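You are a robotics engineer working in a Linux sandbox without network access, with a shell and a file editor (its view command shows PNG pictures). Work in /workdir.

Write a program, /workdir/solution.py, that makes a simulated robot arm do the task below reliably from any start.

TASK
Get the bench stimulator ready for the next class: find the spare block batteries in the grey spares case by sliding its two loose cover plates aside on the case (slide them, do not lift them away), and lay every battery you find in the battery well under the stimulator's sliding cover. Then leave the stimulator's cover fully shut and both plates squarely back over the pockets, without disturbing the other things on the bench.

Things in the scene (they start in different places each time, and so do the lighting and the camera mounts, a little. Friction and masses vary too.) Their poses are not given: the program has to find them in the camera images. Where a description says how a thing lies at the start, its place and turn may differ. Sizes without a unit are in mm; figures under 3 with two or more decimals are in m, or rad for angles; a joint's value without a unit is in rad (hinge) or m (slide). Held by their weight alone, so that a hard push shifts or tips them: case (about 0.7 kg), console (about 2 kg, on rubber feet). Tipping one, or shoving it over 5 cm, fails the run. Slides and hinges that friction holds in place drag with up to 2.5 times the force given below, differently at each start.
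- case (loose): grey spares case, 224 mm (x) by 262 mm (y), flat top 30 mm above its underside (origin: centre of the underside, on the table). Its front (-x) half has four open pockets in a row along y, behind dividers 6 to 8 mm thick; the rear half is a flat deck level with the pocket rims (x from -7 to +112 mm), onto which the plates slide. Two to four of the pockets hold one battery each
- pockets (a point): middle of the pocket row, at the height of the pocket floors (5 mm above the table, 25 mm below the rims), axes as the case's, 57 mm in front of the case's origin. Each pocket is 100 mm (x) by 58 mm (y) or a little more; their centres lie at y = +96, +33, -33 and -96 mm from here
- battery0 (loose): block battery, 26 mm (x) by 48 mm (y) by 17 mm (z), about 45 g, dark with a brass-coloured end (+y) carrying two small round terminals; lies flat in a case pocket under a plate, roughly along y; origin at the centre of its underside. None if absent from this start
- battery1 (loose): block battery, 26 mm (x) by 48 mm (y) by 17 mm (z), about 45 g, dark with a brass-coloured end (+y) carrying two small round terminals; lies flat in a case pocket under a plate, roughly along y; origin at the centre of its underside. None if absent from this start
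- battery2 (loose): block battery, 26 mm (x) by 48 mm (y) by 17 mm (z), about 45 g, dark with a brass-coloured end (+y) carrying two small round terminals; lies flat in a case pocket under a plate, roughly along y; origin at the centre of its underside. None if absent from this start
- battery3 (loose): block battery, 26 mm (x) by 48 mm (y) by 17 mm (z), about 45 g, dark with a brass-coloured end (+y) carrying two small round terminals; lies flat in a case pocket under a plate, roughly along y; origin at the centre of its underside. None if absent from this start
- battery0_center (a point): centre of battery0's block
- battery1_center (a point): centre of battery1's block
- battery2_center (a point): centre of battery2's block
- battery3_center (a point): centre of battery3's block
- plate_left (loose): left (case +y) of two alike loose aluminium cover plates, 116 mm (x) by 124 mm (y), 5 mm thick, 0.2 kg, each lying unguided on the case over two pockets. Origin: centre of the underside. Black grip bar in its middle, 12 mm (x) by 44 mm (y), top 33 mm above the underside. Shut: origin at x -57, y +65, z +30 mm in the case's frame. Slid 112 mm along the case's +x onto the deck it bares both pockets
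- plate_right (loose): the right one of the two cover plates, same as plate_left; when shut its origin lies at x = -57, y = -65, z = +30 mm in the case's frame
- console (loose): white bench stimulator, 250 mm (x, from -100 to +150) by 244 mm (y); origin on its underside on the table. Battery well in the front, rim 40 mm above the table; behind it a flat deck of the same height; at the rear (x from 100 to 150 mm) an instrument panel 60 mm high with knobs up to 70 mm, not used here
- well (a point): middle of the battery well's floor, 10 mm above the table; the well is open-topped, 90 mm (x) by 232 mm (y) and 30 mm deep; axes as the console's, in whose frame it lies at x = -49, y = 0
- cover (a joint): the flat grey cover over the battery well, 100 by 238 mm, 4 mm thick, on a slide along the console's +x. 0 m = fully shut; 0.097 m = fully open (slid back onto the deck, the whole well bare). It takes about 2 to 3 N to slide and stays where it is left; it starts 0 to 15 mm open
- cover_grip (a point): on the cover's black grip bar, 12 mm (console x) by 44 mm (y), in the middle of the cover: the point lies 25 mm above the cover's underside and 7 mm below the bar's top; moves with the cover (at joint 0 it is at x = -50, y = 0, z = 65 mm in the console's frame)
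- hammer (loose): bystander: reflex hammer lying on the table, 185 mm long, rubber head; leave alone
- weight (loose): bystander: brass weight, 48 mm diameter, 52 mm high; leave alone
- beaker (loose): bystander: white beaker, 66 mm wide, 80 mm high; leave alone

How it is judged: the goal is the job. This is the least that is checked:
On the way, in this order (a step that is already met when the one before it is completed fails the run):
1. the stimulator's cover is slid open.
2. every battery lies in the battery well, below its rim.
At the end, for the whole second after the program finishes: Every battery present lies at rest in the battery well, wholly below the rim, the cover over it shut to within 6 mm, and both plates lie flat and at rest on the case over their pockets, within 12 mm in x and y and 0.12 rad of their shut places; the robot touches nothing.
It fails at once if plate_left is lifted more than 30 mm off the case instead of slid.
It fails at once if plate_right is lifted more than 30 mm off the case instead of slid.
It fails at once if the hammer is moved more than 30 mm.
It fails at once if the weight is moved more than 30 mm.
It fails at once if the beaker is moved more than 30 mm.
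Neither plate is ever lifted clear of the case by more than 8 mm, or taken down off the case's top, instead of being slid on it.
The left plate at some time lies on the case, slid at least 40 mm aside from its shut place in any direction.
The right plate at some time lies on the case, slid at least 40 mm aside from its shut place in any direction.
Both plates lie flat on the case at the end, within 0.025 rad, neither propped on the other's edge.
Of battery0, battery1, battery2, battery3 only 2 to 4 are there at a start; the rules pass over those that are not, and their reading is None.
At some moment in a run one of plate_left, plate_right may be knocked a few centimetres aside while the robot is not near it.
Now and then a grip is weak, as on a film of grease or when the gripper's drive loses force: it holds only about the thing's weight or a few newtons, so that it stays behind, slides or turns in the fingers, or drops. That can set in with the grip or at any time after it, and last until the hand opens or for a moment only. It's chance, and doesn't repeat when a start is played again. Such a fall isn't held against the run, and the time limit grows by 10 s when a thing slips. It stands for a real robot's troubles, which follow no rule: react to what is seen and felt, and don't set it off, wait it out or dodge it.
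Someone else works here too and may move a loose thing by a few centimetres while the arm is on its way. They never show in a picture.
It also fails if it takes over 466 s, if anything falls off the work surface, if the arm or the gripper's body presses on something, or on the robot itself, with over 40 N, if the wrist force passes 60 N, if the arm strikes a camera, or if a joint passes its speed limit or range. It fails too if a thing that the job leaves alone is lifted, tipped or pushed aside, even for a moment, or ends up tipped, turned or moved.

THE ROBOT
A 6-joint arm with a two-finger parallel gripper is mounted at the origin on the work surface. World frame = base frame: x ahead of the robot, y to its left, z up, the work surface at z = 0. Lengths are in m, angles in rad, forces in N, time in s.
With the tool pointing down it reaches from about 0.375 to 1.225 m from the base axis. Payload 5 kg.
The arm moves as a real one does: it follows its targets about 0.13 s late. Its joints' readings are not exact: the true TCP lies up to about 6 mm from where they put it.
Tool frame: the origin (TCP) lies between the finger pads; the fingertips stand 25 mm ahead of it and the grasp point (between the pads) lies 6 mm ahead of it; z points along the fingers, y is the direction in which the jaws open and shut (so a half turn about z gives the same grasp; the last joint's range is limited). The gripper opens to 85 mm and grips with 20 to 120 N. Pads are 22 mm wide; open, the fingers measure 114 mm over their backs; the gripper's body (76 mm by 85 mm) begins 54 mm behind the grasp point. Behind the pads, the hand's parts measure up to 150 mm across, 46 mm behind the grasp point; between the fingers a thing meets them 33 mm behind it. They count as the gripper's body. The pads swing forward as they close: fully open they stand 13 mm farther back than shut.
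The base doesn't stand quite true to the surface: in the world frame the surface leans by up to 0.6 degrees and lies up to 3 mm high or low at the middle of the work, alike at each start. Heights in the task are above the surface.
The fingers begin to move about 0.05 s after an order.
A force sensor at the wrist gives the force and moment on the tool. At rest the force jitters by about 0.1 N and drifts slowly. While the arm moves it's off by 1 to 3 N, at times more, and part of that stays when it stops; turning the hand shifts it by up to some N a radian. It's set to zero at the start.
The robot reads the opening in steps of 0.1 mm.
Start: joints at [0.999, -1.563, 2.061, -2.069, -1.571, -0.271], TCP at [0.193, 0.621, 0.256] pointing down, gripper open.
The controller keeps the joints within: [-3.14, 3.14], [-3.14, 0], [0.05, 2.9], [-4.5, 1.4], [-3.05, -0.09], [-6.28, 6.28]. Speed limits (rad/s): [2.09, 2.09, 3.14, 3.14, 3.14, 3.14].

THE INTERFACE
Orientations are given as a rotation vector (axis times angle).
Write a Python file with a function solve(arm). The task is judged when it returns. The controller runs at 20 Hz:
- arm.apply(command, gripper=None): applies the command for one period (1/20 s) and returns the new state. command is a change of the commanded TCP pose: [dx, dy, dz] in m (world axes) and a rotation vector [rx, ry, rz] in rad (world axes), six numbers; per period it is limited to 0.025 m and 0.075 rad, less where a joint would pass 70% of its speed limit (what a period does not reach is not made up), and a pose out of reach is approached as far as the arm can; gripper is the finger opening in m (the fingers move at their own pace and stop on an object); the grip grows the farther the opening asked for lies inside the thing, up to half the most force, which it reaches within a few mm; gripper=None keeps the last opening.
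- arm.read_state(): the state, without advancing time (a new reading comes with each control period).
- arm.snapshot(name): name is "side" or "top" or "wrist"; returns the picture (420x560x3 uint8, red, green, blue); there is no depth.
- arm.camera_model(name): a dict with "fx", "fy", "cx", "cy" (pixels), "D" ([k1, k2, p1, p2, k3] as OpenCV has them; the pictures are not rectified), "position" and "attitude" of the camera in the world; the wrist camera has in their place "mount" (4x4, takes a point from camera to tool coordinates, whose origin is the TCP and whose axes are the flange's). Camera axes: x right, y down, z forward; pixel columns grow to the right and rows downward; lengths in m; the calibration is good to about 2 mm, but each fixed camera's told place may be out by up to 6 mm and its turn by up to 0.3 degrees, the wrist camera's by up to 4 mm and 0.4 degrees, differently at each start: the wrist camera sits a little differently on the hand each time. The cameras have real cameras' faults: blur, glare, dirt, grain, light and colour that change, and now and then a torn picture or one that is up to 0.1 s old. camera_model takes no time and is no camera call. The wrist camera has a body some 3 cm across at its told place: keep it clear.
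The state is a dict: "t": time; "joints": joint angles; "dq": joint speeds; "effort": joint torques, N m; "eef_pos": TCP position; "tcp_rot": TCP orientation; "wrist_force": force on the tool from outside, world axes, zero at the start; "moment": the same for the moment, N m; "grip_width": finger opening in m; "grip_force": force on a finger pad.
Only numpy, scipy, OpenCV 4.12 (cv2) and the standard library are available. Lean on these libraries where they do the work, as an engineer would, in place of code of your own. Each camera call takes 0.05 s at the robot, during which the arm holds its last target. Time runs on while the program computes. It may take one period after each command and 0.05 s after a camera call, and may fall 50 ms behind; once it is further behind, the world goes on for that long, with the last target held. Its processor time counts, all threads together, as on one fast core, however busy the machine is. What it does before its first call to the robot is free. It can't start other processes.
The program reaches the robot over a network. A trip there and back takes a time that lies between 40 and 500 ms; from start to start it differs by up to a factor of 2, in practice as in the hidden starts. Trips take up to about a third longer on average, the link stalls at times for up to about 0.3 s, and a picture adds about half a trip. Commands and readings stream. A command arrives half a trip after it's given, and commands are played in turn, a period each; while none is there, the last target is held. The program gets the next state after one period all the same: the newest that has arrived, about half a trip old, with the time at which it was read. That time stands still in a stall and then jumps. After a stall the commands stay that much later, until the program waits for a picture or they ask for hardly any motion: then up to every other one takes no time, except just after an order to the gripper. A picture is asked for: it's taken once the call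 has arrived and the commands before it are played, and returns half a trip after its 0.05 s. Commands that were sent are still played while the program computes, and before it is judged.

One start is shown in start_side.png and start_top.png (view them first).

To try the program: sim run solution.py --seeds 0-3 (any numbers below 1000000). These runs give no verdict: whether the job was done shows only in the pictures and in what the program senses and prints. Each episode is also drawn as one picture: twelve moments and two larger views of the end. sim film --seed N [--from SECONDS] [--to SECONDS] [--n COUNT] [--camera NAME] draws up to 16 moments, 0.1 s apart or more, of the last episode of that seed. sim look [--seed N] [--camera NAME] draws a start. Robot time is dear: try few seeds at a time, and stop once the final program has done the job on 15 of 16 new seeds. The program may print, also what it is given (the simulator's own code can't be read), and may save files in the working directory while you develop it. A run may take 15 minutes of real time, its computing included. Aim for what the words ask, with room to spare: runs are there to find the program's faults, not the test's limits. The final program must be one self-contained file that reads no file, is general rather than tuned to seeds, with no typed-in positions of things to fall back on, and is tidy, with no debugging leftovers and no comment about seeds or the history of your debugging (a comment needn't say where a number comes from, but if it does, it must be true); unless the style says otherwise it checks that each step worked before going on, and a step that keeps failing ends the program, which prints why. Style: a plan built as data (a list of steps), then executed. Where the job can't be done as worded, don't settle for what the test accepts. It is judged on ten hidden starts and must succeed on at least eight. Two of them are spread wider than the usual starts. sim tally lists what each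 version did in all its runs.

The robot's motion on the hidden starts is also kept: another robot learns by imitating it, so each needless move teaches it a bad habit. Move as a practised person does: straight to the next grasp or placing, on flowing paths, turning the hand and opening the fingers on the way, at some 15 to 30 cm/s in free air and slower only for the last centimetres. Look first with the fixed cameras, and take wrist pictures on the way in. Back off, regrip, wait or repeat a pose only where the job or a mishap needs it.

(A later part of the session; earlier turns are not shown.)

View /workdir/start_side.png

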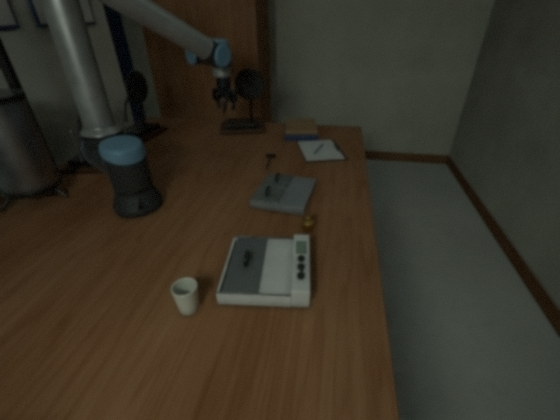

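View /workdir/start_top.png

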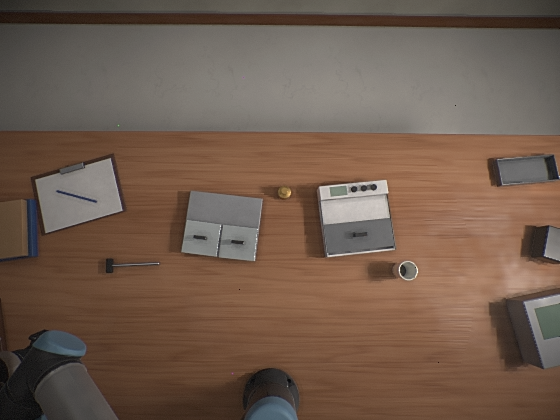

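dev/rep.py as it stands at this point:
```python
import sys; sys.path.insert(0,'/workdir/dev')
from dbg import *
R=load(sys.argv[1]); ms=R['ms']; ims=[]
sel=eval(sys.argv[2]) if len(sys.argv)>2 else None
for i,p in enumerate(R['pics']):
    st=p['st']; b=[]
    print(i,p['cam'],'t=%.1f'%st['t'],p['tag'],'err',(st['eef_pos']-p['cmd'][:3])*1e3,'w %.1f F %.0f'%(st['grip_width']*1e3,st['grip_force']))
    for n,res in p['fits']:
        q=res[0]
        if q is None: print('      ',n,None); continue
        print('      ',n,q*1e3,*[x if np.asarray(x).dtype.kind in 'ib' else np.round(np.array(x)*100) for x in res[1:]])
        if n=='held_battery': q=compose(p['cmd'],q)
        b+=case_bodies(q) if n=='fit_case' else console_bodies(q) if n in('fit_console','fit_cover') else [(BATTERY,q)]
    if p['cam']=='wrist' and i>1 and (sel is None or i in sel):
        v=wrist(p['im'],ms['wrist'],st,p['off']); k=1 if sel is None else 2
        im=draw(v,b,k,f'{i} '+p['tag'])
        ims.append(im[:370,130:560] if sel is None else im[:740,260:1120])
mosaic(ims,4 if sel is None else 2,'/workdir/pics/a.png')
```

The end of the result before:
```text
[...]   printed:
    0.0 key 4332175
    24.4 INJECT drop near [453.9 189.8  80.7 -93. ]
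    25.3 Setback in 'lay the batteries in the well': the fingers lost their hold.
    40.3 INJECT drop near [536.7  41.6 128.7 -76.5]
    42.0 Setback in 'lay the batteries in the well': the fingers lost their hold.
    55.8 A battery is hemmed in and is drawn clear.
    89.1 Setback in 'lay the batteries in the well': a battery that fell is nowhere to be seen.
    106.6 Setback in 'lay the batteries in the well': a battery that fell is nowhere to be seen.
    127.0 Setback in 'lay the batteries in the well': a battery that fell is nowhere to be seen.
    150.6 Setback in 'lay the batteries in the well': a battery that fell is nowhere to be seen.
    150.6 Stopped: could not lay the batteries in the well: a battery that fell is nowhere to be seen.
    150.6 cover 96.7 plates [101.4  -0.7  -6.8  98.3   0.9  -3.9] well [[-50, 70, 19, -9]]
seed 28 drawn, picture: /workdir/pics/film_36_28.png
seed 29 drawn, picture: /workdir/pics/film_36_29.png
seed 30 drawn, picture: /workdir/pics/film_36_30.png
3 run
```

```bash
cd /workdir && python3 dev/rep.py 4513760 "[6,7,8,9,15,16]" | sed -n 12,62p | cut -c1-140
```

View /workdir/pics/a.png

```text
6 wrist t=23.6 lay the batteries in the well err [ 0. -0.  0.] w 44.1 F 0
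       fit_case [ 681.   218.8    8.2 -146.8   45.2   64.9   -1.2   44.7  -63.7   -6. ] [83. 90. 93.] [205  72  82]
       battery_at [ 638.   322.    21.7 -294.4   -0.    -0. ] 38.0 91.0
       battery_at [ 621.5  131.2   21.7 -304.9    0.    -0. ] 27.0 74.0
7 wrist t=25.7 slide the right plate aside err [-0.  0. -0.] w 36.0 F 0
       fit_case [ 681.7  218.7    7.4 -138.9   45.9   64.    -7.7   44.7  -64.4  -11.8] [93. 91. 95.] [193  47  79]
       battery_at [ 620.8  131.2   20.9 -301.     0.     0. ] 25.0 65.0
       fallen_battery [ 621.1  131.1   20.9 -298.1    0.     0. ] 24.0 65.0
8 wrist t=28.4 lay the batteries in the well err [ 0. -0.  0.] w 44.1 F 0
       fit_case [ 680.7  218.2    7.8 -144.4   45.1   64.1   -1.5   44.5  -63.9   -6.6] [78. 94. 93.] [171  31  88]
       battery_at [ 620.4  130.3   21.3 -333.3    0.    -0. ] 23.0 79.0
       fallen_battery [ 620.2  130.4   21.3 -338.7   -0.    -0. ] 23.0 79.0
9 wrist t=30.8 slide the right plate aside err [-0. -0. -0.] w 36.0 F 0
       fit_case [ 682.4  219.     7.4 -141.3   45.8   64.2   -5.5   44.8  -64.1   -8.9] [93. 91. 94.] [192  47  79]
       battery_at [ 621.6  131.5   20.9 -302.     0.     0. ] 25.0 62.0
       fallen_battery [ 621.7  131.5   20.9 -302.9    0.     0. ] 25.0 62.0
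10 wrist t=33.6 lay the batteries in the well err [0. 0. 0.] w 44.1 F 0
       fit_case [ 681.3  218.3    7.9 -144.5   45.3   64.2   -1.6   44.6  -63.9   -7.3] [82. 94. 94.] [171  31  88]
       battery_at [ 621.2  130.4   21.4 -325.1    0.    -0. ] 24.0 78.0
       fallen_battery [ 621.   130.5   21.3 -334.3    0.    -0. ] 23.0 79.0
11 wrist t=36.0 slide the right plate aside err [-0. -0. -0.] w 36.0 F 0
       fit_case [ 681.7  219.     7.5 -139.7   45.8   64.1   -7.3   44.7  -64.4  -10. ] [94. 91. 92.] [192  47  79]
       battery_at [ 621.2  131.3   21.  -298.2    0.    -0. ] 24.0 60.0
       fallen_battery [ 621.3  131.3   21.  -301.5    0.     0. ] 24.0 59.0
12 wrist t=38.8 lay the batteries in the well err [ 0.  0. -0.] w 44.1 F 0
       fit_case [ 681.4  218.4    7.9 -143.4   45.5   64.1   -2.1   44.6  -64.    -8.4] [81. 97. 93.] [171  30  88]
       battery_at [ 621.3  130.4   21.4 -328.4    0.    -0. ] 22.0 80.0
       fallen_battery [ 621.1  130.5   21.4 -336.6   -0.    -0. ] 22.0 80.0
13 wrist t=41.1 slide the right plate aside err [-0. -0. -0.] w 36.0 F 0
       fit_case [ 681.9  218.9    7.5 -140.9   45.7   64.2   -6.4   44.7  -64.2   -8.7] [94. 94. 92.] [192  47  79]
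       battery_at [ 621.3  131.3   21.  -290.7    0.    -0. ] 25.0 65.0
       fallen_battery [ 621.3  131.3   21.  -298.2    0.     0. ] 24.0 66.0
14 wrist t=43.9 lay the batteries in the well err [ 0. -0.  0.] w 44.1 F 0
       fit_case [ 681.2  218.3    7.8 -144.1   45.3   64.2   -0.8   44.6  -63.9   -7.7] [81. 97. 94.] [171  30  88]
       battery_at [ 620.9  130.5   21.3 -338.3   -0.     0. ] 23.0 78.0
       fallen_battery [ 620.8  130.5   21.3 -340.4   -0.    -0. ] 23.0 79.0
15 wrist t=50.1 lay the batteries in the well err [-0. -0. -0.] w 44.1 F 0
       fallen_battery [  752.5   -29.1    30.  -1218.6  1570.9     0. ] 27.0 28.0
       fallen_battery [ 619.7  166.4   33.4 2945.7 -577.7   53.1] 27.0 61.0
16 wrist t=52.8 lay the batteries in the well err [-0. -0.  0.] w 44.1 F 0
       fallen_battery [ 619.5  167.7   25.8 2719.4   -0.  1570.8] 25.0 82.0
17 wrist t=55.6 lay the batteries in the well err [-0.  0. -0.] w 44.1 F 0
       fallen_battery [ 780.3  -34.7   14.5 2612.1    0.     0. ] 26.0 50.0
18 wrist t=57.9 lay the batteries in the well err [-0.  0. -0.] w 44.1 F 0
       fallen_battery [  760.3   -31.5    14.5 -2756.1     0.     -0. ] 26.0 66.0
       fallen_battery [ 612.1  127.8   25.8  -73.7   -0.  1570.8] 30.0 78.0
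       fallen_battery [ 361.4 -223.9   35.8 1729.9  605.7   35.8] 18.0 30.0
       fallen_battery [  763.4   -31.1    14.5 -1027.1     0.      0. ] 16.0 5.0
19 wrist t=62.1 lay the batteries in the well err [-0. -0.  0.] w 44.1 F 0
       fallen_battery [ 782.3  -39.4   14.5 2412.8   -0.    -0. ] 28.0 50.0
       fallen_battery [ 614.9  165.1   25.8 3001.7   -0.1 1570.8] 27.0 88.0
```

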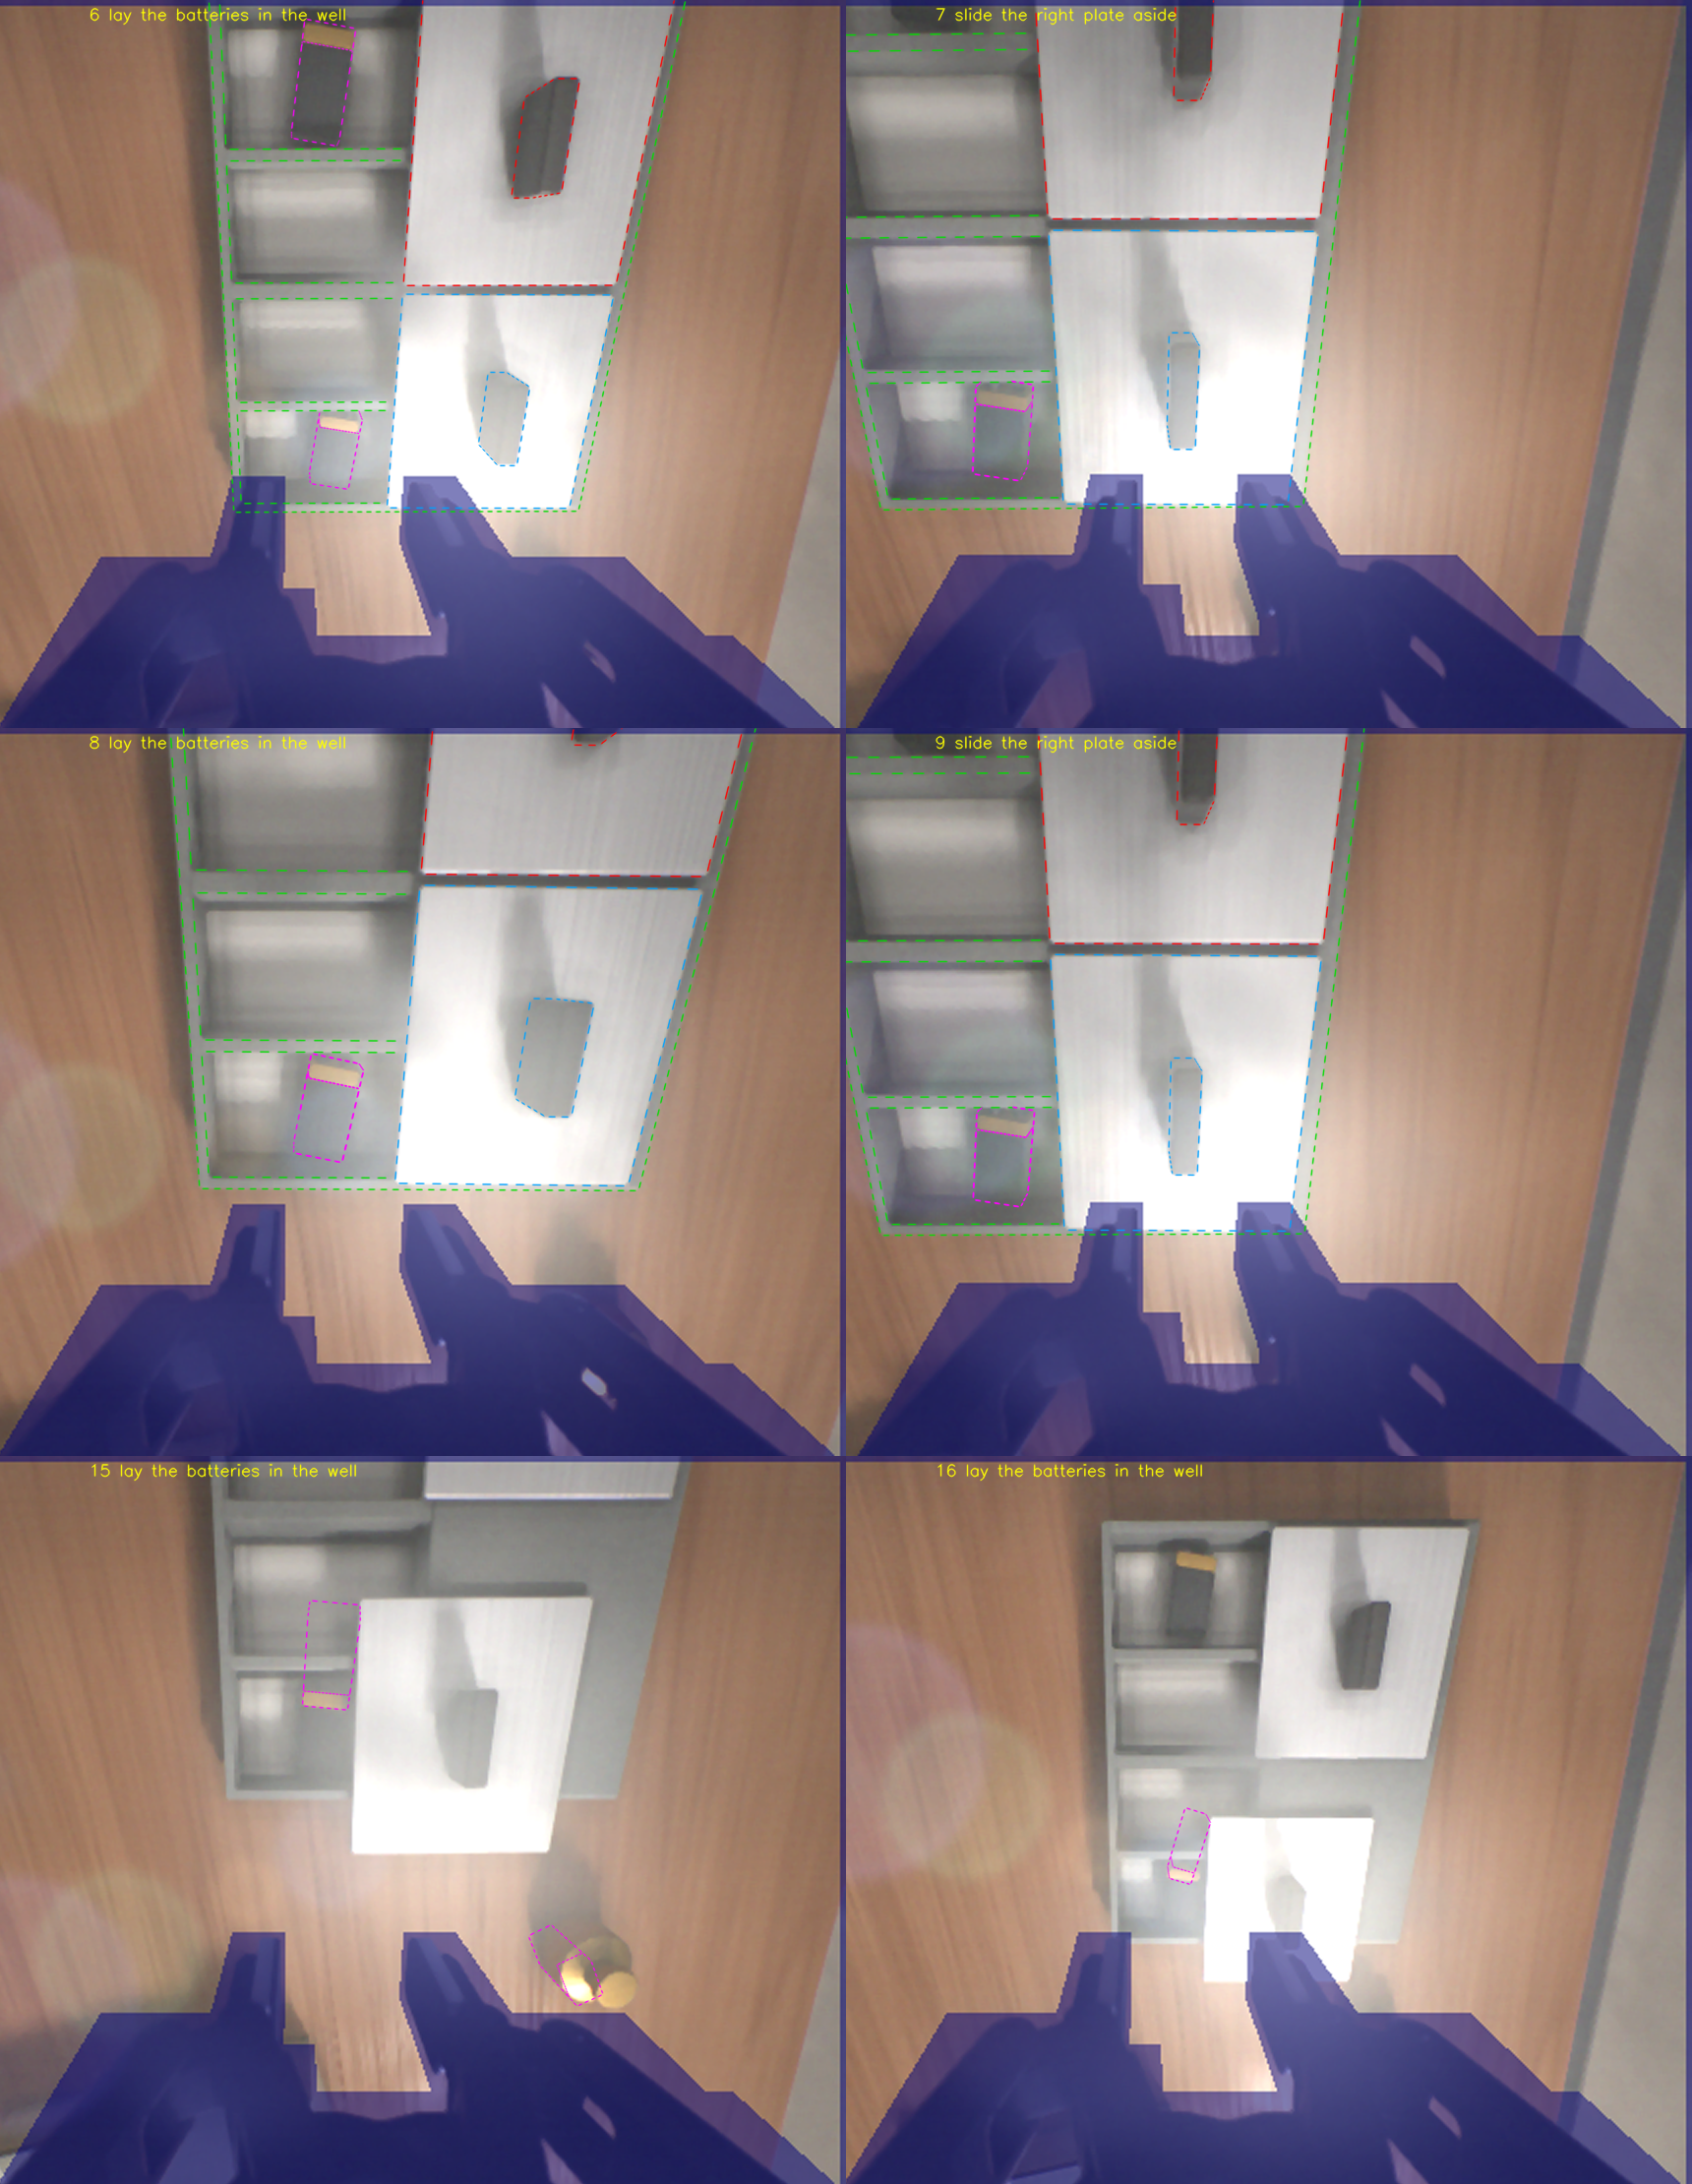

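```bash
cd /workdir && python3 dev/rep.py 4332175 "[11,12,13,14,15,16,17,18]" | sed -n 20,75p | cut -c1-140
```

View /workdir/pics/a.png

```text
       battery_at [462.  255.5  20.   11.   -0.1  -0. ] 57.0 91.0
       battery_at [453.8 189.9  20.  -93.    0.   -0. ] 43.0 88.0
       battery_at [ 462.7  319.    20.  -105.4   -0.    -0. ] 47.0 93.0
8 wrist t=26.9 lay the batteries in the well err [ 0. -0.  0.] w 44.1 F 0
       fallen_battery [ 823.2  -61.7   29.2 -342.5 1570.8    0. ] 35.0 35.0
       fallen_battery [ 464.7  188.6   20.  -110.    -0.1    0. ] 54.0 88.0
9 wrist t=29.4 lay the batteries in the well err [-0. -0. -0.] w 44.1 F 0
       fit_case [517.2 225.2   6.3  25.7  44.5  64.6  -4.4  41.8 -64.3  -4.7] [93. 97. 98.] [188  70  81]
       battery_at [461.8 255.9  19.8   1.6  -0.    0. ] 53.0 94.0
       battery_at [462.7 319.3  19.9 -99.5  -0.   -0. ] 44.0 100.0
       battery_at [ 466.2  188.7   19.8 -103.7   -0.     0. ] 44.0 92.0
10 wrist t=33.5 lay the batteries in the well err [-0.  0. -0.] w 25.3 F 26
       fit_cover [ 629.9  -75.2    4.2 -122.3   97.5] [92. 88.] [84 34]
       fit_console [ 629.9  -75.2    4.2 -122.3   97.5] [92. 88.] [84 34]
       held_battery [  0.   0. -19.   0.  -0.   0.] False
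11 wrist t=37.2 lay the batteries in the well err [-0. -0. -0.] w 44.1 F 0
       fit_case [516.7 225.9   6.7  25.9  44.4  64.3  -6.8  41.3 -64.1  -3.9] [ 89. 100.  98.] [187  88  42]
       battery_at [ 462.6  319.6   20.2 -108.5   -0.     0. ] 50.0 88.0
       battery_at [461.3 256.4  20.2   3.5   0.    0. ] 44.0 95.0
12 wrist t=42.0 lay the batteries in the well err [-0.  0. -0.] w 25.2 F 0
       fit_cover [ 629.8  -75.3    4.1 -117.9   97.1] [97. 85.] [91 67]
       fit_console [ 629.8  -75.3    4.1 -117.9   97.1] [97. 85.] [91 67]
       battery_at [ 589.1   -0.1   22.6 -133.2   -0.     0. ] 61.0 95.0
13 wrist t=43.5 lay the batteries in the well err [ 0.  0. -0.] w 44.1 F 0
       fallen_battery [ 546.4   19.4   57.1 2624.     0.  1570.8] 27.0 23.0
       fallen_battery [ 513.9   14.    18.4  -23.6    0.  1570.8] 47.0 94.0
14 wrist t=47.5 lay the batteries in the well err [-0.  0. -0.] w 44.1 F 0
       fallen_battery [ 514.6   12.9   18.4  -54.6   -0.  1570.8] 52.0 96.0
15 wrist t=52.4 lay the batteries in the well err [-0.   0.  -0.1] w 47.4 F 31
       fit_cover [ 629.9  -75.3    3.9 -119.4   97.1] [91. 82.] [96 68]
       fit_console [ 629.9  -75.3    3.9 -119.4   97.1] [91. 82.] [96 68]
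       battery_at [ 589.    -0.1   22.4 -128.2   -0.1    0. ] 64.0 93.0
       held_battery [    0.      0.    -16.5 -1570.8    -0.   1570.8] False
16 wrist t=55.8 lay the batteries in the well err [ 0.  0. -0.] w 44.1 F 0
       fallen_battery [  591.9    32.     26.9 -1618.      0.   1570.8] 54.0 85.0
17 wrist t=68.4 lay the batteries in the well err [-0.  0. -0.] w 0.0 F 0
18 wrist t=70.6 lay the batteries in the well err [ 0.3 -0.1  0.3] w 0.0 F 2
19 wrist t=72.6 lay the batteries in the well err [ 0.  0. -0.] w 44.1 F 0
20 wrist t=74.2 lay the batteries in the well err [ 0. -0. -0.] w 44.1 F 0
       fallen_battery [  757.3    13.4    79.3 -2372.1    86.5  -674.9] 25.0 63.0
21 wrist t=76.8 lay the batteries in the well err [-0.  0. -0.] w 44.1 F 0
       fallen_battery [ 626.7   30.7   52.4 -277.8    0.    -0. ] 24.0 58.0
       fallen_battery [ 652.5   23.8   62.5 -341.9   45.9 -619.9] 22.0 29.0
       fallen_battery [  739.7    39.4    62.9 -1045.5     0.   1570.8] 15.0 15.0
       fallen_battery [ 645.3   23.6   60.9 -117.7    0.  1570.8] 20.0 42.0
22 wrist t=83.8 lay the batteries in the well err [-0.  0. -0.] w 44.1 F 0
       fallen_battery [ 429.2  136.3   45.2 -147.3    0.    -0. ] 24.0 9.0
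       fallen_battery [ 1191.6  -356.3    20.1 -2113.4    35.1  -572.2] 17.0 73.0
       fallen_battery [  672.7  -165.8    62.9 -3142.6     0.   1570.8] 17.0 90.0
       fallen_battery [  582.5    83.7    29.3 -1868.  -1570.8    -0. ] 20.0 17.0
23 wrist t=89.1 lay the batteries in the well err [ 0.  0. -0.] w 44.1 F 0
       fallen_battery [   91.2    52.1    29.3  -173.5 -1570.8    -0. ] 21.0 22.0
       fallen_battery [  103.5   150.4    18.3 -2640.4    -0.   1570.8] 13.0 47.0
       fallen_battery [  732.   -171.     82.4 -1731.3    -0.     -0. ] 23.0 83.0
       fallen_battery [   46.5   -60.1    29.3 -2810.8 -1570.8     0. ] 18.0 24.0
       fallen_battery None
```

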